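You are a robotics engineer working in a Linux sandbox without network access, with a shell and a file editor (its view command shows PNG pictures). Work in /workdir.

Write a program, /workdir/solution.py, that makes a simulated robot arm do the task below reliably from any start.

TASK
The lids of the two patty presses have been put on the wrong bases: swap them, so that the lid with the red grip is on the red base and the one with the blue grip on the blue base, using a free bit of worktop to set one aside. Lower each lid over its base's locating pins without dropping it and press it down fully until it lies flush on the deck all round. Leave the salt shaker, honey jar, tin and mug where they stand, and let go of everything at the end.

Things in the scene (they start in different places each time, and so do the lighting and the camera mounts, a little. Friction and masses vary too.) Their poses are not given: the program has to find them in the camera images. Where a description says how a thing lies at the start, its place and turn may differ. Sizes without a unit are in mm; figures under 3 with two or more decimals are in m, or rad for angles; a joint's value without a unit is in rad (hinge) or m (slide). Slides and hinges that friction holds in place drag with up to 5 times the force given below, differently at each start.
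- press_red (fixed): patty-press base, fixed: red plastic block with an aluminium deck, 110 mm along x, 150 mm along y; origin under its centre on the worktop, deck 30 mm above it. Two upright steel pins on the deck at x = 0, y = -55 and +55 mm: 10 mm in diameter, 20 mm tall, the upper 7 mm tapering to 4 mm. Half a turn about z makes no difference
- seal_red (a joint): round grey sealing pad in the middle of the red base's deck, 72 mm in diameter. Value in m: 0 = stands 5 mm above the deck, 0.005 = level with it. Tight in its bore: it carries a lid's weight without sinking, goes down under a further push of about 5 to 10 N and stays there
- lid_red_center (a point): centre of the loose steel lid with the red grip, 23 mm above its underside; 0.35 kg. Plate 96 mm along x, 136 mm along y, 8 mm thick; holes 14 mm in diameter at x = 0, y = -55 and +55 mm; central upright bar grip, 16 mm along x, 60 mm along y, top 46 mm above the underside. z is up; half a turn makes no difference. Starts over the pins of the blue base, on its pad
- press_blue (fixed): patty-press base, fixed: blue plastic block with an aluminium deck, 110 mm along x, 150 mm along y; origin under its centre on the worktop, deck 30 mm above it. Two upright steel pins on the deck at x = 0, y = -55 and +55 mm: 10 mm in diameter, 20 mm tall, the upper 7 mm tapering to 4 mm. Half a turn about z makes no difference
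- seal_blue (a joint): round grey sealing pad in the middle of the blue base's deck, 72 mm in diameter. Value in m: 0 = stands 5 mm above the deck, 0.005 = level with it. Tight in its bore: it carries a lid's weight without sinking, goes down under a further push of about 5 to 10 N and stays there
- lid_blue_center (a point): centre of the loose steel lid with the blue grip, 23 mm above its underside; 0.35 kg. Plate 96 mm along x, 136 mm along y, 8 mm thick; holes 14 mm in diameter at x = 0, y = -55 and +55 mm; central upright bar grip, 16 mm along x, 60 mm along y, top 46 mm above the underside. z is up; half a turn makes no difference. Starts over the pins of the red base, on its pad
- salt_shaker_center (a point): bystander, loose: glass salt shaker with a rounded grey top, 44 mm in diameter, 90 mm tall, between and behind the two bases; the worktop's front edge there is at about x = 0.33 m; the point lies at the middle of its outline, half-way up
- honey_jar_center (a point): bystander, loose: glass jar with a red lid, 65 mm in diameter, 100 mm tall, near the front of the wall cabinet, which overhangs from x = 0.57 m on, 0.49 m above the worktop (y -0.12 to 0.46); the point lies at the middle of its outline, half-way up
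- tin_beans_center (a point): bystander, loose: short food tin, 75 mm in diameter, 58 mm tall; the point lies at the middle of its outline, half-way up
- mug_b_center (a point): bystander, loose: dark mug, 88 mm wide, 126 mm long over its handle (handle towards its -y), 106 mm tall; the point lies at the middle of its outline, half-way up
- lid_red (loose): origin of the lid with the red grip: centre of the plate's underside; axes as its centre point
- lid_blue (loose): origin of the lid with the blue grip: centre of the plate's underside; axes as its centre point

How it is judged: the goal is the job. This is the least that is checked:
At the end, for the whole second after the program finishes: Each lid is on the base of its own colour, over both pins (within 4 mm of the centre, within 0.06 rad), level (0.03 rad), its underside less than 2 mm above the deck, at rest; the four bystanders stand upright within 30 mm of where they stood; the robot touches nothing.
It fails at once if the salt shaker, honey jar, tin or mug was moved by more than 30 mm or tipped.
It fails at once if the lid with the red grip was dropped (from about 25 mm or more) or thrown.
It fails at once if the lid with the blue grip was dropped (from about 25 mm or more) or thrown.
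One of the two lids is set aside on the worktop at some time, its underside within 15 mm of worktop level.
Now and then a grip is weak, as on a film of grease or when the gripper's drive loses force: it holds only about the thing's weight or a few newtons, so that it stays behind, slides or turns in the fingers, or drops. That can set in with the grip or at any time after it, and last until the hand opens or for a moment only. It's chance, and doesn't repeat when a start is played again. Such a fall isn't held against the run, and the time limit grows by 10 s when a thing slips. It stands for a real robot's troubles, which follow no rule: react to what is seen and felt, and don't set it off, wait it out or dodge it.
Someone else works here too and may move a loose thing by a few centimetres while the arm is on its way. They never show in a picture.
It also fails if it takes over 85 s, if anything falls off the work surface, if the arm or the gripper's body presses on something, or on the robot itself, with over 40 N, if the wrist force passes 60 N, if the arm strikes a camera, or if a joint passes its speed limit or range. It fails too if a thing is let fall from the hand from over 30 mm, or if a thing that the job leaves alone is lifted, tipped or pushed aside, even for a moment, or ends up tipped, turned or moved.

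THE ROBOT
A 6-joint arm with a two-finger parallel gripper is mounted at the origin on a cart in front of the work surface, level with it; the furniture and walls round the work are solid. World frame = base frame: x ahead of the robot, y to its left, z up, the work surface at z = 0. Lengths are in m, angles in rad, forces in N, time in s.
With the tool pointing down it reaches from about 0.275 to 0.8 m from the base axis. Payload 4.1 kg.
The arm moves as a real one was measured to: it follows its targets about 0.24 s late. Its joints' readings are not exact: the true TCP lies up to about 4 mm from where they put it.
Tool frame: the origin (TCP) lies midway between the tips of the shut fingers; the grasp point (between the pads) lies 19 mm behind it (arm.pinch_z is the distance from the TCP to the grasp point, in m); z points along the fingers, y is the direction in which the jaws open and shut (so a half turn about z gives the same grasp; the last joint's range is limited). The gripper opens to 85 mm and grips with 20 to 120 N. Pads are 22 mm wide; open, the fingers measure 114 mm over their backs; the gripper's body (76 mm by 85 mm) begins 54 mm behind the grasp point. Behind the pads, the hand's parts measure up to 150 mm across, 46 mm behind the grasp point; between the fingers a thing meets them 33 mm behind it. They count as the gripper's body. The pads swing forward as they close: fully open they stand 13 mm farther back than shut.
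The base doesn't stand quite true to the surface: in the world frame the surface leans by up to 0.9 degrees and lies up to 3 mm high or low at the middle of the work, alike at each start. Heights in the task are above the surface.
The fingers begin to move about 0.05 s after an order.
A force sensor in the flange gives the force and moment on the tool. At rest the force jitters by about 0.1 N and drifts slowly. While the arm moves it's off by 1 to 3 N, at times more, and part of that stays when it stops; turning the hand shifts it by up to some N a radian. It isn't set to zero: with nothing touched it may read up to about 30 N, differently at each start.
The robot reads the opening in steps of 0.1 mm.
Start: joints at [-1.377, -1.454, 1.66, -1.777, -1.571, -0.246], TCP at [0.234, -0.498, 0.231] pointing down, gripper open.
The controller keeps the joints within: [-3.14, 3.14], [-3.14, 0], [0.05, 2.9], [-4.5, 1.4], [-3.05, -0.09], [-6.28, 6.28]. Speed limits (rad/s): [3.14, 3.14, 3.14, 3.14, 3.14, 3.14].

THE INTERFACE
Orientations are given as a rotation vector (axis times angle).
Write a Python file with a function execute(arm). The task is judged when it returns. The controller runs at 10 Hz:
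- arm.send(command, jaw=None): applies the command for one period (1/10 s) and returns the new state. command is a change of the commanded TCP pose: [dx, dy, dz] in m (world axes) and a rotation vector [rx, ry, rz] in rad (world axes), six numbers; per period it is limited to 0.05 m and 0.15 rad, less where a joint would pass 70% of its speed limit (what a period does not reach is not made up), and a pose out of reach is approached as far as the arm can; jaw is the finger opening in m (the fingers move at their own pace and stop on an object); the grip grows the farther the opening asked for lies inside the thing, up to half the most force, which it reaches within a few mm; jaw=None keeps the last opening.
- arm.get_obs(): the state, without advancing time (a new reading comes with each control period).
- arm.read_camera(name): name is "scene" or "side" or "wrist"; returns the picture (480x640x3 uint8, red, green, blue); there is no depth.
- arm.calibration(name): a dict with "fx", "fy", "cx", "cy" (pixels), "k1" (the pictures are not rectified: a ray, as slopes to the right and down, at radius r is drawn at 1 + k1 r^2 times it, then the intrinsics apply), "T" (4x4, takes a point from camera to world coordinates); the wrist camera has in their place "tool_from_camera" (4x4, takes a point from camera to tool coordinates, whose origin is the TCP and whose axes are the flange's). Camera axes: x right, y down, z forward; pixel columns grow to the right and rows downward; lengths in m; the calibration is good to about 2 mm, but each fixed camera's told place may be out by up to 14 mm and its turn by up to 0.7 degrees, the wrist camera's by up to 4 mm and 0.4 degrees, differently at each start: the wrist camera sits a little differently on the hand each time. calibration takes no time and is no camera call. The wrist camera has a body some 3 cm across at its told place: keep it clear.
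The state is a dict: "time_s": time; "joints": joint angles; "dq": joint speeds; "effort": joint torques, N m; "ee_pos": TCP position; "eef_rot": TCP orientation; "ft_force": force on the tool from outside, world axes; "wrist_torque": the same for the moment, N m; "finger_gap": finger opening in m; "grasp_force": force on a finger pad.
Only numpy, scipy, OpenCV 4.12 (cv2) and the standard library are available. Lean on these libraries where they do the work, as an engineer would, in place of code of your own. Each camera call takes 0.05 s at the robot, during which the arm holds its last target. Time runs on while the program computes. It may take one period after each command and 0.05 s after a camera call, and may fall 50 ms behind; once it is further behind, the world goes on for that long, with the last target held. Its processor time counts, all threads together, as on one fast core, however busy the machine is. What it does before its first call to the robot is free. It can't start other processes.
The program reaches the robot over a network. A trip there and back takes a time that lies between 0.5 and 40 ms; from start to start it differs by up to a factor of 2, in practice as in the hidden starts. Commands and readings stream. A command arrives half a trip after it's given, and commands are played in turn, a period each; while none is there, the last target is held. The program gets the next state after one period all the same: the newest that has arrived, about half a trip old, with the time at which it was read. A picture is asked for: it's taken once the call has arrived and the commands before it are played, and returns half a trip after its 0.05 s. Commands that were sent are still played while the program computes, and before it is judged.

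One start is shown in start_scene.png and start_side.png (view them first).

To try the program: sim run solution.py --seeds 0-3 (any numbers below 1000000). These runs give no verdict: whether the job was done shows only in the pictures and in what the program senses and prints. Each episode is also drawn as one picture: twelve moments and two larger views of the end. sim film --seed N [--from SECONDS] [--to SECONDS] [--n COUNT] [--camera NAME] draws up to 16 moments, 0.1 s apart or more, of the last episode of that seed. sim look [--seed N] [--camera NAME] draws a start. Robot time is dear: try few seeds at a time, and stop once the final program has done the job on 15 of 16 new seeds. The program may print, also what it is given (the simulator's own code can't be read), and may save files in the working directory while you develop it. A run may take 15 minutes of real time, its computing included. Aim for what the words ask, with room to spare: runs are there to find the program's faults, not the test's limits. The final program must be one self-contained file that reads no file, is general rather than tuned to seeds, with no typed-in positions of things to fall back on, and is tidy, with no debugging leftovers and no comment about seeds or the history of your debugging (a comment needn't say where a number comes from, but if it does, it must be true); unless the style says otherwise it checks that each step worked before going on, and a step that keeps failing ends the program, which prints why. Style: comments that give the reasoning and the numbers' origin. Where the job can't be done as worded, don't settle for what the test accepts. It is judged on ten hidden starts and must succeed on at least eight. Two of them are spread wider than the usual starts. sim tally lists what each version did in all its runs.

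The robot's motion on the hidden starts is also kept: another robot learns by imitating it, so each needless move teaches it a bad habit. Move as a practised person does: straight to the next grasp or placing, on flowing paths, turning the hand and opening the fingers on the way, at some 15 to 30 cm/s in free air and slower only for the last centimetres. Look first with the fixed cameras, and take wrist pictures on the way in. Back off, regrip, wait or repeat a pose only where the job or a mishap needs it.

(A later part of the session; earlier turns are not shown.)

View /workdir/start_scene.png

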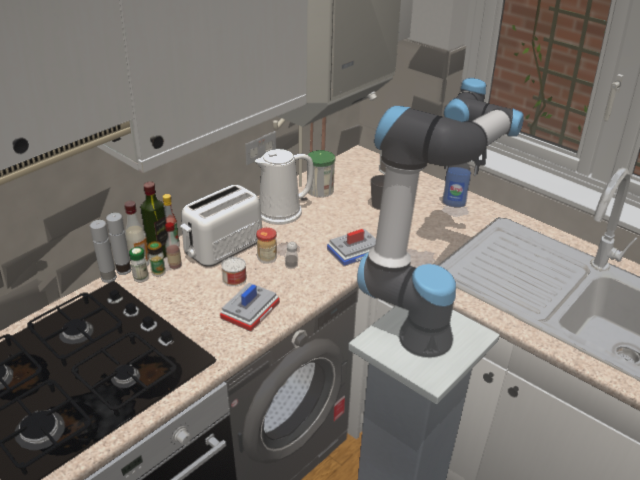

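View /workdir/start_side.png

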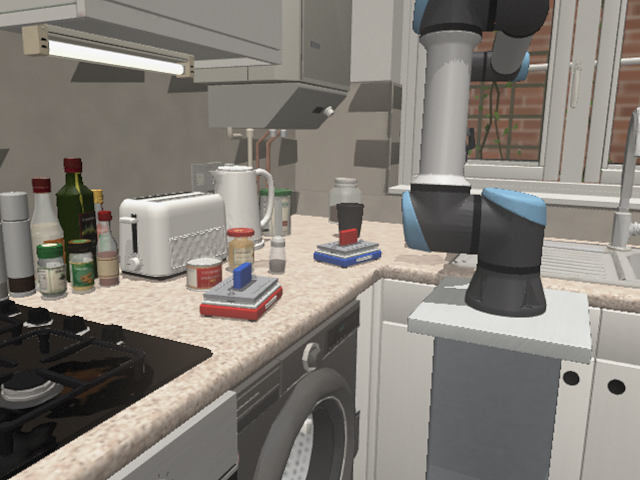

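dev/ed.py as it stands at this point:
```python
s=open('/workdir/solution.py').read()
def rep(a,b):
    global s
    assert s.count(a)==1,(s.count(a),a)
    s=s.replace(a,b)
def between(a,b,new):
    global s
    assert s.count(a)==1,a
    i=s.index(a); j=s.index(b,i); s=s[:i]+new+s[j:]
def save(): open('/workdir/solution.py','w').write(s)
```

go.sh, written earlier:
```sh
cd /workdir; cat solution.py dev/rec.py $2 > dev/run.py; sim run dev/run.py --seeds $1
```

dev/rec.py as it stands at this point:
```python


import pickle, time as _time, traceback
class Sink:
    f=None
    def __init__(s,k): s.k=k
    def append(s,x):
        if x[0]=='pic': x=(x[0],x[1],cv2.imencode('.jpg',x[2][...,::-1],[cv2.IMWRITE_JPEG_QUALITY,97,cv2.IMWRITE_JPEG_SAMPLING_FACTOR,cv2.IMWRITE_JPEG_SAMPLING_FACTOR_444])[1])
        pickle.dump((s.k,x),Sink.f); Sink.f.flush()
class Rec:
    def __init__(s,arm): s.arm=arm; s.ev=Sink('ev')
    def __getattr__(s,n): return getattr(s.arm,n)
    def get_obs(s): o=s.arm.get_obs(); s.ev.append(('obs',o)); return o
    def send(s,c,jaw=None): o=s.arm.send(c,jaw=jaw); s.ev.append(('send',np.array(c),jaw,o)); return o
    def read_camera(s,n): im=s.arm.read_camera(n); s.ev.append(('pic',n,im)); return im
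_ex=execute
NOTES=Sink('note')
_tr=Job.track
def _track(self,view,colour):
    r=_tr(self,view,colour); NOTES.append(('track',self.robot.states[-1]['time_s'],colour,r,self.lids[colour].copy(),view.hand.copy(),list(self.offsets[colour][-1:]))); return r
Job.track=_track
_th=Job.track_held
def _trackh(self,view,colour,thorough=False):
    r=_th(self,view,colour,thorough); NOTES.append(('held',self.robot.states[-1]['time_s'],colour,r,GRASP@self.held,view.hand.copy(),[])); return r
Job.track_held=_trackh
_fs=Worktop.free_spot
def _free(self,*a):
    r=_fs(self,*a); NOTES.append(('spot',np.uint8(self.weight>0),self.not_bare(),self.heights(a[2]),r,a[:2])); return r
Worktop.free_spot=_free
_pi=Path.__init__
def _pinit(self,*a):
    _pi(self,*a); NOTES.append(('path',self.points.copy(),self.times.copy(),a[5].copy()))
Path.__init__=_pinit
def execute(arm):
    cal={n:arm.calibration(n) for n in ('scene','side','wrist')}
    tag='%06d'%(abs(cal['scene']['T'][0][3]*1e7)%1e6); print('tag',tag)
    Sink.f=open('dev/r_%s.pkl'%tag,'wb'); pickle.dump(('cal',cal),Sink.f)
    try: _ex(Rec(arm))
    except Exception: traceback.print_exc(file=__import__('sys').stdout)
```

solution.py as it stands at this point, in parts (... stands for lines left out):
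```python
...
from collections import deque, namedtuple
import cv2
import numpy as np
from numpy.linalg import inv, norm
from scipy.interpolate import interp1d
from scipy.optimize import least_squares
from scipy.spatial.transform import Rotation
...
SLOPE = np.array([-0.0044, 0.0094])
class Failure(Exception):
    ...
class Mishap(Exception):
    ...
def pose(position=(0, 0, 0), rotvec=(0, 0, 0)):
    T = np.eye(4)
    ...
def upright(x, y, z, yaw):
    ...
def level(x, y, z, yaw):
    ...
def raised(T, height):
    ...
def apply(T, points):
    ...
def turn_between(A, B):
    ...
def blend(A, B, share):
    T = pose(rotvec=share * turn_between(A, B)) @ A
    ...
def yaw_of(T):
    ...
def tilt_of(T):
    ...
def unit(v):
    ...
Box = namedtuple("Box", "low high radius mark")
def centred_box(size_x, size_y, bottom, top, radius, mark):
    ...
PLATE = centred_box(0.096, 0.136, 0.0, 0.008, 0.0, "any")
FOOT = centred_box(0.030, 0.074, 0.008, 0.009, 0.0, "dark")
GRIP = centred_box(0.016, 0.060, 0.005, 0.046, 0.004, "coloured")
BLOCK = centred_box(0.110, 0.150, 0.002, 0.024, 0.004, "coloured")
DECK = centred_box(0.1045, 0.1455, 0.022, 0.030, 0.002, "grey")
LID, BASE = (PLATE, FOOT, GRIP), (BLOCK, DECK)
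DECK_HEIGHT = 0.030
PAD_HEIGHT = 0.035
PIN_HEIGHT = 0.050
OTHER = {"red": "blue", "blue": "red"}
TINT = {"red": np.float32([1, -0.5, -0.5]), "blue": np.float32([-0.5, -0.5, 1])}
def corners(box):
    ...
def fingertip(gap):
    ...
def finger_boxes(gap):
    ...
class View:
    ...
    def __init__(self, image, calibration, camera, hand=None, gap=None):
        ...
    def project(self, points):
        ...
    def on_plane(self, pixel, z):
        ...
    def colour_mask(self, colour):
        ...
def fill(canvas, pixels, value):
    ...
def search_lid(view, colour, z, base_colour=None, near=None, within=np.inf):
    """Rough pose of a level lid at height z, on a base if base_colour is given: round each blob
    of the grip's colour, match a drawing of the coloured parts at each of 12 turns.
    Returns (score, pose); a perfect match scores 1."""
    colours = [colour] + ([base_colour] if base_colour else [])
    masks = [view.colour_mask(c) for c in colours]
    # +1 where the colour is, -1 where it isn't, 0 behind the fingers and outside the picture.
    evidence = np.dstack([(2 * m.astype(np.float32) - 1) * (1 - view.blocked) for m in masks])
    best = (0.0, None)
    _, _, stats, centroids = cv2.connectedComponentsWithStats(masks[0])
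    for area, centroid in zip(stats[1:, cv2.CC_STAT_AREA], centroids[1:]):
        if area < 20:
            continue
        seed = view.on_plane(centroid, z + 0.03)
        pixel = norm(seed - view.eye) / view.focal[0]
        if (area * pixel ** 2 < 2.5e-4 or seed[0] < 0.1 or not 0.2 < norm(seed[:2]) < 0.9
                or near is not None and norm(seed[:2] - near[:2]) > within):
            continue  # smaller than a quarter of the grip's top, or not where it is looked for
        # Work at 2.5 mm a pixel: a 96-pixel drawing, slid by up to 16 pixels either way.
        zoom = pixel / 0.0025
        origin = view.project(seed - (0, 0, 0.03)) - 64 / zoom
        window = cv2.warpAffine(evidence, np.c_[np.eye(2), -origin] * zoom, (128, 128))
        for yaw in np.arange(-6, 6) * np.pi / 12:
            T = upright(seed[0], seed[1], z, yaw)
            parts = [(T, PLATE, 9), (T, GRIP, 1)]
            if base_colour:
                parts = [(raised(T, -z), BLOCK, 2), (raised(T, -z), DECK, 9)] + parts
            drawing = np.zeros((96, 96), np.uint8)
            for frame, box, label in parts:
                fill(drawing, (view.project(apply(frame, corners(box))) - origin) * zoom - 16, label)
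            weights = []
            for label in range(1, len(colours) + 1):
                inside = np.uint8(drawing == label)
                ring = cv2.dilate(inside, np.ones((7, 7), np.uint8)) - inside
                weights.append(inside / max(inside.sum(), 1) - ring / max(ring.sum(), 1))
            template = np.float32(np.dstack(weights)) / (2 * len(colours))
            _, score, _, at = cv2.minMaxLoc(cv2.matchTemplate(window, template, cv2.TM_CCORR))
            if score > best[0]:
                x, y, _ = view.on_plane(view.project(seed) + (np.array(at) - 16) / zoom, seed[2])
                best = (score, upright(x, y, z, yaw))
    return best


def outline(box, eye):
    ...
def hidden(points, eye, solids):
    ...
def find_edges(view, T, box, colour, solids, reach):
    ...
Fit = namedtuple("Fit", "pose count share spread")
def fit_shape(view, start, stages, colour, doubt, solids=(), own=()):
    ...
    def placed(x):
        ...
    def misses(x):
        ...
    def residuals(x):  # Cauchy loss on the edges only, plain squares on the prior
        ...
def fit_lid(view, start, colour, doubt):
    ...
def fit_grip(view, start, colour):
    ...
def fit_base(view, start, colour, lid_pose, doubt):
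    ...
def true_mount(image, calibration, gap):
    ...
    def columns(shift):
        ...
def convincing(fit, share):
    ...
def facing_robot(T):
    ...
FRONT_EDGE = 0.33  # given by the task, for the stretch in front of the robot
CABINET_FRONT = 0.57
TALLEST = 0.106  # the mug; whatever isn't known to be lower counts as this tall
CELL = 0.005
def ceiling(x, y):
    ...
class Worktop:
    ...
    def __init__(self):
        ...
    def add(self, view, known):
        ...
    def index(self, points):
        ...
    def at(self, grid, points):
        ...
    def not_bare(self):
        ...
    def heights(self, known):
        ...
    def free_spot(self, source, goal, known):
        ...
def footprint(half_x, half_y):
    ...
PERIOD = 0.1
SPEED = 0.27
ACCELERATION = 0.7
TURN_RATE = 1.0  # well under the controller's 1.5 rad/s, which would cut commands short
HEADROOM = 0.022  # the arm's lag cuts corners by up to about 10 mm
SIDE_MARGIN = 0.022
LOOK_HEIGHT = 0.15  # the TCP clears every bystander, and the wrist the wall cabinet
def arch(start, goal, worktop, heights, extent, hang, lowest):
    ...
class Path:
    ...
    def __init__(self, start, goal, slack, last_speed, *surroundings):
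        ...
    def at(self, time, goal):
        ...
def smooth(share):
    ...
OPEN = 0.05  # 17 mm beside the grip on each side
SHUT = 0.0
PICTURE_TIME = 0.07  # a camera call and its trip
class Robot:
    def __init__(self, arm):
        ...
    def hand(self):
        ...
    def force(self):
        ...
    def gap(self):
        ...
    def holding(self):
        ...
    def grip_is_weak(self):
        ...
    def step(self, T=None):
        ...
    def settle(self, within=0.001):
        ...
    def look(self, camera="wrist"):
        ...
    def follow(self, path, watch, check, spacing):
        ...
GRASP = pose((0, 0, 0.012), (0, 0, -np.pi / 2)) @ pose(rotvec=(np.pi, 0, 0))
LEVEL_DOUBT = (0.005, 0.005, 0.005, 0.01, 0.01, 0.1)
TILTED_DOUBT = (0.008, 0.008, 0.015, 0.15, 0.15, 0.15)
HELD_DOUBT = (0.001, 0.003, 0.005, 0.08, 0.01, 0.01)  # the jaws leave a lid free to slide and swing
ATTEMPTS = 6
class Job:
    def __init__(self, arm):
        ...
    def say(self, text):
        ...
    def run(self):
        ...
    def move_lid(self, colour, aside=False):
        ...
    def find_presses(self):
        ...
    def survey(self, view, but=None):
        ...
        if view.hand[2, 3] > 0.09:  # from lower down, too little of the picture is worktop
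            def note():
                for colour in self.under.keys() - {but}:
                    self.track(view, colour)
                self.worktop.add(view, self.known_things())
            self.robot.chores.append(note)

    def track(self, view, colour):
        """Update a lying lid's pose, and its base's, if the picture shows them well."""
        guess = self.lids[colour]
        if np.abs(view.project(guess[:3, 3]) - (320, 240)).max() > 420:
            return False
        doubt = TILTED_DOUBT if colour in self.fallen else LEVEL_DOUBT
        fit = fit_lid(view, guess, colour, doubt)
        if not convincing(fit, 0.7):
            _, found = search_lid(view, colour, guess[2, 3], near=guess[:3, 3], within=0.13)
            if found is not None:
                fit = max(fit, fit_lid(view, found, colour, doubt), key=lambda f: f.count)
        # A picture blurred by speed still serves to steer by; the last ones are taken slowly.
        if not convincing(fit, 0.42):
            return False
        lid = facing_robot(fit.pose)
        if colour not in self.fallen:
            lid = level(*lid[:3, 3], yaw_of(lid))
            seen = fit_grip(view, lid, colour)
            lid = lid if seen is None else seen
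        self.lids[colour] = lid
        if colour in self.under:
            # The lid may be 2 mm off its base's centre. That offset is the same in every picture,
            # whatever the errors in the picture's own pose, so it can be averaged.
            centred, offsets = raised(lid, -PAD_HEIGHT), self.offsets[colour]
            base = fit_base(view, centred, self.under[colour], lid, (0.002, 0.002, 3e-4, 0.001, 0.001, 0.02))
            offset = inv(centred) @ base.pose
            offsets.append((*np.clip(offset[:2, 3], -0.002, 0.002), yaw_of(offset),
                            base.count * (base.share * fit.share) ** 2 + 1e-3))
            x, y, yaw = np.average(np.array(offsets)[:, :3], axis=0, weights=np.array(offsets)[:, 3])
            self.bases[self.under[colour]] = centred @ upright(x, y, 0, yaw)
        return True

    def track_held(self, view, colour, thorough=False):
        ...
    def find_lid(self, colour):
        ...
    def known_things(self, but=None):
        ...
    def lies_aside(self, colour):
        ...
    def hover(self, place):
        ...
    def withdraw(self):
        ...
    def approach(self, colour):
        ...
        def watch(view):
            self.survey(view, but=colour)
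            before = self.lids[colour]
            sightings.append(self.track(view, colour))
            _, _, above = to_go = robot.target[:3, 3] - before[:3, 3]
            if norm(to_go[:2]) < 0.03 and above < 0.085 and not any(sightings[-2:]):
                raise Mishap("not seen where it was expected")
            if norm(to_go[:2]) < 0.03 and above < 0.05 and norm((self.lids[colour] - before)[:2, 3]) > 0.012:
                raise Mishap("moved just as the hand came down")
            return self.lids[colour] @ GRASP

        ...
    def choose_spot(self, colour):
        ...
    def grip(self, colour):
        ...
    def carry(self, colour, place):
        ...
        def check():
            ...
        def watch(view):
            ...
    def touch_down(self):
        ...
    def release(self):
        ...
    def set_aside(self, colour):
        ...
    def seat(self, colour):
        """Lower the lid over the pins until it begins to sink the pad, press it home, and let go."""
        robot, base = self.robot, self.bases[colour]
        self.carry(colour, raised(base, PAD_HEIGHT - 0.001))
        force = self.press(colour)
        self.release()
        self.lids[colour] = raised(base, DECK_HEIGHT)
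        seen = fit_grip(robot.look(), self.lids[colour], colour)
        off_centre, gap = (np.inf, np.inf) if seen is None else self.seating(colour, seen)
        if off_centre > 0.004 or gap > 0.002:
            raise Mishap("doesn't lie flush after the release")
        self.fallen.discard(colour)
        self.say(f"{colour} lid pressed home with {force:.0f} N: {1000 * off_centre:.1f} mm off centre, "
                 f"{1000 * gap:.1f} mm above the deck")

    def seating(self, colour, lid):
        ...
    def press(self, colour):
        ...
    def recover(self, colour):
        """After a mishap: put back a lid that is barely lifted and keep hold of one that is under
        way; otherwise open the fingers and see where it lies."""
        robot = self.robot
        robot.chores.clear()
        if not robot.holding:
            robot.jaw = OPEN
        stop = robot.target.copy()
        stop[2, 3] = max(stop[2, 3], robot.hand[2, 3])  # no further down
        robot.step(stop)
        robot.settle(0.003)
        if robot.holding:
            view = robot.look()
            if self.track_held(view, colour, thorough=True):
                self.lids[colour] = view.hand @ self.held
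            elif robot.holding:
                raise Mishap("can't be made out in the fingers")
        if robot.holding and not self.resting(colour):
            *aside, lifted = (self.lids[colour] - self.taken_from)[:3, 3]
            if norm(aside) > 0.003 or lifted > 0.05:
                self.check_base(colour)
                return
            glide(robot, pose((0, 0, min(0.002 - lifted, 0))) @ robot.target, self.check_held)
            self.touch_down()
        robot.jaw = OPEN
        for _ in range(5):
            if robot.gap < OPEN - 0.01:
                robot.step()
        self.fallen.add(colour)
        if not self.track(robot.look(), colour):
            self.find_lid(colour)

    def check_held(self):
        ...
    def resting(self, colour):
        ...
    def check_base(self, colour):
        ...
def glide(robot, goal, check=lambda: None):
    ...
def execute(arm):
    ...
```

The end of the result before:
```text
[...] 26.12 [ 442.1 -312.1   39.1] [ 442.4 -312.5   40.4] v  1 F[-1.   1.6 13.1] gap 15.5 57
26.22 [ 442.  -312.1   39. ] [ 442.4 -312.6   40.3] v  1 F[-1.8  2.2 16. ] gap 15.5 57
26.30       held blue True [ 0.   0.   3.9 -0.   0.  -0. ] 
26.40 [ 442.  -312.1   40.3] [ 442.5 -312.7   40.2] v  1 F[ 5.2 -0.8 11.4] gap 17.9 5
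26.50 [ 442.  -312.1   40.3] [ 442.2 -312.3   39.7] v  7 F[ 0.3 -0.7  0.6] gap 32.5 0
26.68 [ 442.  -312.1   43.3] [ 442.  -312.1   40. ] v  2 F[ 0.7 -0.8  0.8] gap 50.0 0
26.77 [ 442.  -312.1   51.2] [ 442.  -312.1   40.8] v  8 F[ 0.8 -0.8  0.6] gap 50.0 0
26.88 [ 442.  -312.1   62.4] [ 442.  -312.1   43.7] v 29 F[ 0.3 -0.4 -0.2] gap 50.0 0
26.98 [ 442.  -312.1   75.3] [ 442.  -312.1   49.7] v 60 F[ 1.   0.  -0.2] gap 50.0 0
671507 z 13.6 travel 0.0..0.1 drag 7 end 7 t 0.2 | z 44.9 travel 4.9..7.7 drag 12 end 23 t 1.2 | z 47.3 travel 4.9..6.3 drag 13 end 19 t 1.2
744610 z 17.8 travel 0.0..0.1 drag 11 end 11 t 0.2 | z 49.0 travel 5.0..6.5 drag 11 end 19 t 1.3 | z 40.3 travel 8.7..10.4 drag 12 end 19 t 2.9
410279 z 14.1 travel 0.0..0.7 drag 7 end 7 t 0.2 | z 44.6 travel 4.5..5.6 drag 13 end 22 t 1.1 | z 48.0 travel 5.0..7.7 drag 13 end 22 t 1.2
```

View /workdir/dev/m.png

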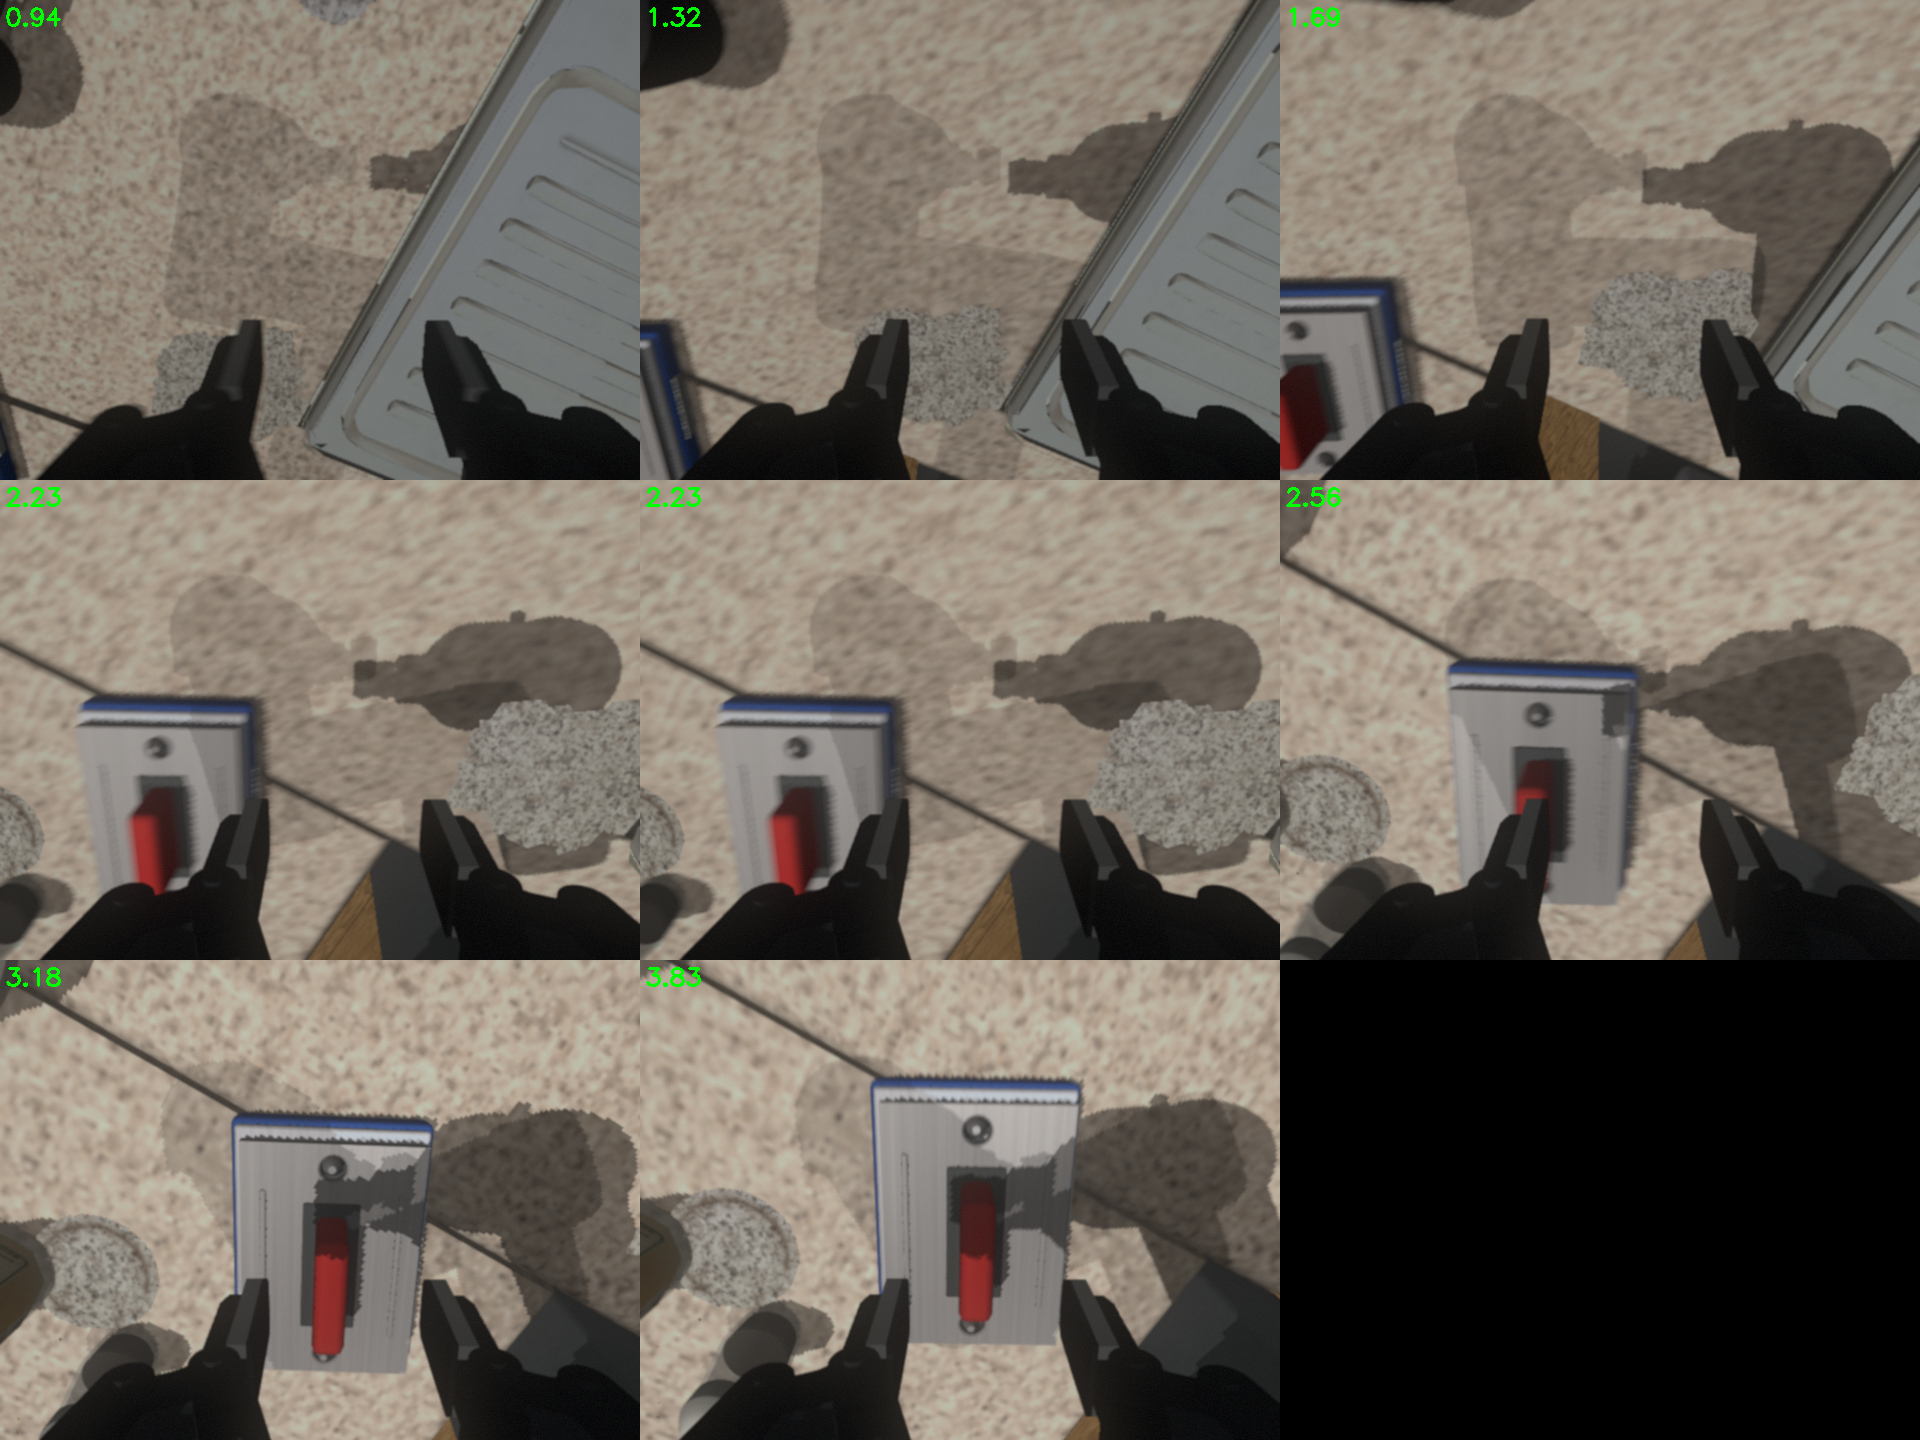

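```bash
cd /workdir && cat dev/t9.py | head -40; cat dev/t16.py | head -40
```

```text
from an import *
def views(tag):
    cal,ev,notes=load(tag); first=[e for e in ev if e[0]=='pic'][0][2]; M=true_mount(first,cal['wrist'],.0854); out=[]; last=ev[0][1]
    for i,e in enumerate(ev):
        if e[0]=='pic' and e[1]=='wrist' and i+1<len(ev):
            b=ev[i+1][-1] if ev[i+1][0]=='obs' else last
            H=blend(pose(last['ee_pos'],last['eef_rot']),pose(b['ee_pos'],b['eef_rot']),1-.055/max(b['time_s']-last['time_s'],.05))
            v=View(e[2],cal['wrist'],H@M,H,b['finger_gap']); v.t=b['time_s']; v.gap=b['finger_gap']; out.append(v)
        elif e[0]!='pic': last=e[-1]
    return out
if __name__=='__main__':
  rows=[]
  for v in views(sys.argv[1]):
    if float(sys.argv[2])<v.t<float(sys.argv[3]):
        b=cv2.blur(v.image,(9,9)).astype('f')+4
        f=lambda i,j:(lambda w:cv2.applyColorMap(np.clip((w-np.median(w[20:260,80:360])+.08)*1600,0,255).astype('uint8'),cv2.COLORMAP_JET))((b[...,i]-b[...,j])/(b[...,i]+b[...,j]))
        rows.append(cv2.resize(np.hstack([v.image[...,::-1],f(0,2),f(1,2)]),None,fx=.75,fy=.75))
  cv2.imwrite('dev/m.png',np.vstack(rows))
from t9 import *
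import glob
A=[];T=[]
for f in glob.glob('dev/r_*.pkl'):
    tag=f[6:12]; notes=load(tag)[2]; seen=[]; prev=None
    for n in notes:
        if n[0]=='held' and prev is not None and prev[0]=='track' and n[3]:
            L=n[5]@inv(GRASP)@n[4]; z=L[2,3]-(.035 if L[2,3]>.02 else 0)
            if -.002<z<.012: A.append((L[0,3],L[1,3],z,int(tag)))
        if n[0] in('held','track'): prev=n
A=np.array(A); tags=np.unique(A[:,3]); X=np.c_[A[:,:2],A[:,3:]==tags]; c=np.linalg.lstsq(X,A[:,2],rcond=None)[0]; print(len(A),c[:2]*1e3,np.std(X@c-A[:,2])*1e3,np.abs(X@c-A[:,2]).max()*1e3)
import pickle; d=pickle.load(open('dev/p_531233.pkl','rb')); a,b=[View(d[n][0],d[n][1],d[n][1]['T']) for n in('scene','side')]
for pa,pb in (((372,96),(328,110)),((333,97),(293,78)),((396,79),(351,88)),((142,162),(283,62)),((461,168),(462,150))):
    r=least_squares(lambda x:np.r_[a.project(x)-pa,b.project(x)-pb],[.6,-.3,.5]); print(r.x*100,r.fun)
```

```bash
cd /workdir && cat > dev/t18.py <<'E'
from t9 import *
for tag in '410279 671507 744610 333075 382344 423592 424194 481483 498720 525182 603456 615062 632650'.split():
    notes=load(tag)[2]; V=views(tag)
    held=[n for n in notes if n[0]=='held']; t1=held[0][1]; col=held[0][2]
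    tr=[n for n in notes if n[0]=='track' and n[2]==col and n[1]<t1]; truth=tr[-1][4]; guess=tr[0][4]
    print(tag,col,(guess-truth)[:2,3]*1e3)
    for v in V:
        if v.t>t1-1.0: break
        if np.abs(v.project(truth[:3,3])-(320,240)).max()>380: continue
        s,T=search_lid(v,col,.035,near=guess[:3,3],within=.13)
        s2,T2=search_lid(v,col,.035,OTHER[col],near=guess[:3,3],within=.13)
        if T is None: print('   %.2f none'%v.t); continue
        f=fit_lid(v,T,col,LEVEL_DOUBT)
        e=lambda T:np.r_[(T-truth)[:2,3]*1e3,(np.degrees(yaw_of(T)-yaw_of(truth))+90)%180-90]
        print('   %.2f s %.2f %s | s2 %.2f %s | fit %d %.2f %.1f %s %s'%(v.t,s,e(T),s2,e(T2),f.count,f.share,f.spread.max()*1e3,e(f.pose),convincing(f,.42)))
E
python3 dev/t18.py
```

```text
410279 red [ 15.9 -33.1]
   1.32 none
   1.69 s 0.55 [  2.2  -0.6 -12.8] | s2 0.43 [6.1 6.6 2.2] | fit 55 0.42 1.7 [ 2.4 -2.2 -1.3] False
   2.23 s 0.49 [  9.1  -9.6 -12.8] | s2 0.42 [1.  3.9 2.2] | fit 52 0.30 0.8 [ 8.4 -7.1 -0.5] False
   2.56 s 0.35 [2.5 5.8 2.2] | s2 0.38 [2.5 5.8 2.2] | fit 95 0.53 0.5 [ 1.7 -1.5 -0.2] True
   3.18 s 0.77 [ 1.2 -2.2  2.2] | s2 0.58 [-0.2  0.2  2.2] | fit 178 0.84 0.3 [ 0.7 -0.8  0.2] True
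   3.55 s 0.77 [ 0.7 -1.3  2.2] | s2 0.58 [-0.6  1.1  2.2] | fit 180 0.84 0.3 [0.3 0.1 0.2] True
   3.83 s 0.74 [ 0.9 -2.2  2.2] | s2 0.59 [-0.5  0.2  2.2] | fit 168 0.90 0.3 [ 0.3 -0.4  0.1] True
671507 red [-0.3 -6.4]
   0.00 none
   0.86 none
   1.24 none
   1.62 none
   2.00 none
   2.48 s 0.61 [ 4.5  6.5 -4.6] | s2 0.55 [ 4.5  6.5 -4.6] | fit 113 0.68 0.9 [ 1.5  4.1 -0.4] True
   2.83 s 0.70 [ 0.6  2.  -4.6] | s2 0.54 [ 3.   7.1 -4.6] | fit 141 0.72 0.8 [1.1 3.8 0.2] True
   3.12 s 0.68 [-0.4  0.1 -4.6] | s2 0.43 [ 0.8  2.6 -4.6] | fit 144 0.79 0.4 [ 0.   1.2 -0. ] True
744610 blue [-12.1  -4. ]
   2.84 none
   3.22 none
   3.69 s 0.54 [ 5.7 13.5  1.6] | s2 0.46 [ 5.7 13.5  1.6] | fit 71 0.49 1.1 [ 4.1  7.  -0. ] True
   4.05 s 0.83 [3.4 6.2 1.6] | s2 0.58 [4.8 8.7 1.6] | fit 100 0.50 0.8 [ 3.5  5.3 -0.4] True
   4.42 s 0.83 [0.1 0.2 1.6] | s2 0.60 [2.9 4.8 1.6] | fit 132 0.69 0.3 [ 0.7  1.  -0.2] True
333075 red [35.9 -5.7]
   0.00 none
   0.88 none
   1.25 s 0.23 [ 4.  10.9 -2.9] | s2 0.29 [ 4.5  8.4 -2.9] | fit 35 0.62 3.2 [ 2.5 10.8 -0.5] False
   1.63 none
   2.02 none
   2.30 s 0.74 [ 1.1  1.1 -2.9] | s2 0.63 [ 4.1  6.4 -2.9] | fit 175 0.87 0.6 [ 1.4  1.1 -0.2] True
   2.58 s 0.74 [-0.1  0.6 -2.9] | s2 0.58 [ 0.9  6.  -2.9] | fit 178 0.83 0.5 [ 0.2 -0.  -0. ] True
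   2.87 s 0.72 [-0.7 -3.  -2.9] | s2 0.49 [ 0.3  2.3 -2.9] | fit 141 0.77 0.4 [ 0.2 -0.6  0.1] True
382344 red [ 16.6 -18.2]
   3.18 none
   3.57 s 0.23 [-0.5 14.  12.1] | s2 0.32 [ 3.8 12.3 -2.9] | fit 28 0.36 1.7 [3.9 9.9 2.8] False
   3.85 s 0.53 [ 2.7  6.6 -2.9] | s2 0.57 [ 2.7  6.6 -2.9] | fit 128 0.82 0.6 [ 0.1 -1.2  0.1] True
   4.13 s 0.66 [ 4.9  4.7 -2.9] | s2 0.56 [ 1.5  3.4 -2.9] | fit 122 0.63 0.4 [ 0.5 -0.2 -0.1] True
   4.42 s 0.76 [ 0.6  2.5 -2.9] | s2 0.56 [ 0.6  2.5 -2.9] | fit 146 0.81 0.3 [ 0.2 -0.6  0.1] True
423592 blue [ 4.6 -7.4]
   2.43 none
   2.82 none
   3.19 none
   3.47 s 0.50 [ 4.3  7.4 -1.8] | s2 0.57 [ 1.1  5.7 -1.8] | fit 103 0.79 1.1 [-0.6 -0.8  0.1] True
   3.74 s 0.76 [ 0.3  1.8 -1.8] | s2 0.68 [ 0.3  1.8 -1.8] | fit 165 0.78 0.5 [-0.3 -1.4 -0.1] True
   4.02 s 0.78 [ 0.5  1.5 -1.8] | s2 0.63 [ 0.5  1.5 -1.8] | fit 159 0.80 0.4 [-0.1 -1.2 -0.1] True
424194 red [21.6 -8.8]
   2.77 none
   3.15 none
   3.43 s 0.38 [4.6 9.6 1.7] | s2 0.43 [-0.6  8.7  1.7] | fit 90 0.75 1.1 [1.1 3.6 0.3] True
   3.72 s 0.74 [2.  5.7 1.7] | s2 0.71 [-0.   6.8  1.7] | fit 156 0.80 0.6 [0.2 1.  0.1] True
   3.99 s 0.81 [0.3 0.9 1.7] | s2 0.67 [-1.8  2.2  1.7] | fit 144 0.80 0.5 [ 0.  -0.6 -0.1] True
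481483 red [23.7 -7.6]
   3.18 none
   3.57 none
   3.84 s 0.53 [1.1 3.  8.6] | s2 0.44 [ 6.4  3.6 -6.4] | fit 115 0.85 0.6 [-0.8 -4.1  0.4] True
   4.12 s 0.63 [3.  1.1 8.6] | s2 0.47 [-0.   5.8 -6.4] | fit 188 0.88 0.3 [ 0.5 -1.3 -0.1] True
   4.40 s 0.75 [ 1.   2.3 -6.4] | s2 0.47 [ 1.   2.3 -6.4] | fit 172 0.95 0.2 [ 0.5 -1.4 -0.1] True
498720 red [10.7 13.1]
   2.41 none
   2.78 none
   3.16 none
   3.44 none
   3.73 s 0.69 [0.9 3.7 0.2] | s2 0.66 [0.9 3.7 0.2] | fit 156 0.84 0.4 [ 0.9  1.2 -0.1] True
   4.07 s 0.82 [-1.2  2.   0.2] | s2 0.67 [-1.2  2.   0.2] | fit 152 0.82 0.3 [ 0.3 -0.4  0. ] True
525182 red [ 10.  -14.9]
   3.02 none
   3.38 none
   3.65 s 0.41 [3.6 9.6 4.6] | s2 0.40 [0.5 7.9 4.6] | fit 75 0.72 1.1 [-0.   3.  -0.2] True
   3.92 s 0.77 [0.6 2.6 4.6] | s2 0.59 [1.8 5.  4.6] | fit 187 0.88 0.4 [-0.6 -1.5  0.2] True
   4.18 s 0.82 [2.2 4.6 4.6] | s2 0.57 [0.8 2.2 4.6] | fit 146 0.76 0.3 [-0.3 -1.  -0.1] True
603456 red [-14.2  27.2]
   1.24 none
   1.62 s 0.23 [-20.9 -26.1 -14.1] | s2 0.30 [-0.1  5.9  0.9] | fit 27 0.20 2.4 [-23.9 -32.3 -13.2] False
   1.98 none
   2.35 none
   2.62 s 0.49 [ 1.1 -0.7  0.9] | s2 0.59 [2.3 1.8 0.9] | fit 133 0.74 0.5 [-0.3 -1.1 -0.1] True
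   2.94 s 0.70 [-0.8 -3.6  0.9] | s2 0.61 [1.9 1.1 0.9] | fit 183 0.92 0.3 [-0.4 -1.6 -0.2] True
   3.21 s 0.77 [-1.2 -2.8  0.9] | s2 0.61 [ 0.1 -0.4  0.9] | fit 145 0.72 0.4 [-0.6 -0.9  0. ] True
615062 red [3.7 6.9]
   2.38 none
   2.76 s 0.14 [ 19.   13.5 -43.1] | s2 0.22 [ 26.8   0.4 -88.1] | fit 10 0.24 3.7 [ 19.1  12.6 -40.8] False
   3.13 s 0.31 [ 10.5  11.9 -28.1] | s2 0.38 [ 2.1 10.4  1.9] | fit 27 0.22 2.2 [  7.2  11.  -15.6] False
   3.41 s 0.35 [  2.4  10.2 -13.1] | s2 0.38 [-0.5  5.4  1.9] | fit 96 0.76 1.0 [ 0.7 -0.2 -0.3] True
   3.68 s 0.33 [-8.7 11.6  1.9] | s2 0.44 [-0.6  6.3  1.9] | fit 76 0.46 0.5 [-3.8  6.7 -0.3] True
   3.96 s 0.72 [-0.6  1.   1.9] | s2 0.51 [-4.   2.2  1.9] | fit 198 0.90 0.3 [ 0.1 -1.   0.1] True
632650 blue [ 40.9 -28.2]
   2.36 none
   2.73 none
   3.10 none
   3.37 s 0.36 [-0.6  8.4 -4.1] | s2 0.40 [ 2.3  6.3 -4.1] | fit 85 0.84 1.0 [ 1.2 -0.8 -0. ] True
   3.64 s 0.80 [ 0.8  1.2 -4.1] | s2 0.62 [-0.7  6.6 -4.1] | fit 149 0.71 0.7 [ 0.5  1.4 -0.1] True
   3.91 s 0.78 [-1.2  1.7 -4.1] | s2 0.57 [-1.2  1.7 -4.1] | fit 184 0.92 0.3 [ 0.4 -1.2  0.2] True
```

```bash
cd /workdir/dev && cat > e9.py <<'E'
from ed import *
rep("""                parts = [(raised(T, -z), BLOCK, 2), (raised(T, -z), DECK, 9)] + parts
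""","""                base = raised(T, -PAD_HEIGHT)
                parts = [(base, BLOCK, 2), (base, DECK, 9)] + parts
""")
between("    def track(self, view, colour):","        lid = facing_robot(fit.pose)\n",'''    def track(self, view, colour, roughly=False):
        """Update a lying lid's pose, and its base's; False if the picture doesn't show the lid.
        Where speed has blurred the edges, the colours still place it roughly, to some 13 mm."""
        guess = self.lids[colour]
        if np.abs(view.project(guess[:3, 3]) - (320, 240)).max() > 420:
            return False
        doubt = TILTED_DOUBT if colour in self.fallen else LEVEL_DOUBT
        fit, score = fit_lid(view, guess, colour, doubt), 0.0
        if not convincing(fit, 0.7):
            score, found = search_lid(view, colour, guess[2, 3], self.under.get(colour), guess[:3, 3], 0.13)
            if found is not None:
                fit = max(fit, fit_lid(view, found, colour, doubt), key=lambda f: f.count)
        if not convincing(fit, 0.42):
            sighted = roughly and score > 0.36
            if sighted and norm((found - guess)[:2, 3]) > 0.015:
                self.lids[colour] = found
            return sighted
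''')
rep("""            sightings.append(self.track(view, colour))
            _, _, above = to_go = robot.target[:3, 3] - before[:3, 3]
""","""            _, _, above = to_go = robot.target[:3, 3] - before[:3, 3]
            sightings.append(self.track(view, colour, roughly=above > 0.06))
""")
rep("""        stop[2, 3] = max(stop[2, 3], robot.hand[2, 3])  # no further down
""","""        # An arm on its way down comes to rest about half-way to its target.
        stop[2, 3] += max(robot.hand[2, 3] - stop[2, 3], 0) / 2
""")
rep("""        if off_centre > 0.004 or gap > 0.002:
""","""        # Down on the deck, the pins hold it within 2 mm of the centre; the rest is for our error.
        if off_centre > 0.005 or gap > 0.002:
""")
save()
E
python3 e9.py; sed -i 's/def _track(self,view,colour):/def _track(self,view,colour,roughly=False):/; s/r=_tr(self,view,colour);/r=_tr(self,view,colour,roughly);/' rec.py
cat > tilt.py <<'E'
_seat=Job.seat; DONE=[]
def _bad(self,colour):
    if DONE: return _seat(self,colour)
    DONE.append(1); r=self.robot
    self.carry(colour, self.bases[colour]@upright(*OFF))
    r.settle(); r.jaw=0.03
    for _ in range(4): r.step()
    raise Mishap('TEST drop')
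Job.seat=_bad
E
(cat tilt.py; echo "OFF=(-0.01,-0.105*1,0.054,0.3)") > t_a.py; (cat tilt.py; echo "OFF=(0.02,0.015,0.054,0.25)") > t_b.py; cd ..; bash dev/go.sh 100 dev/t_b.py
```

```text
seed 100: stopped at 18.51 s: the force at the wrist passed 60 N (18.51 s, 1.03 s of it while the program computed)
  peaks (forces smoothed over 0.04 s; joint_speed as a share of its limit): {'wrist_N': 62.11, 'joint_speed': 0.41}
  printed:
    tag 410279
      4.4 s  red lid gripped at [ 0.463 -0.143  0.039]
      7.6 s  red lid set aside at [ 0.4   -0.32   0.003]
     11.5 s  blue lid gripped at [0.433 0.157 0.042]
     15.3 s  blue lid: TEST drop
     16.9 s  blue lid found at [ 0.546 -0.08   0.015], tilted by 0.25 rad
seed 100 drawn, picture: /workdir/pics/film_39_100.png
1 run
```

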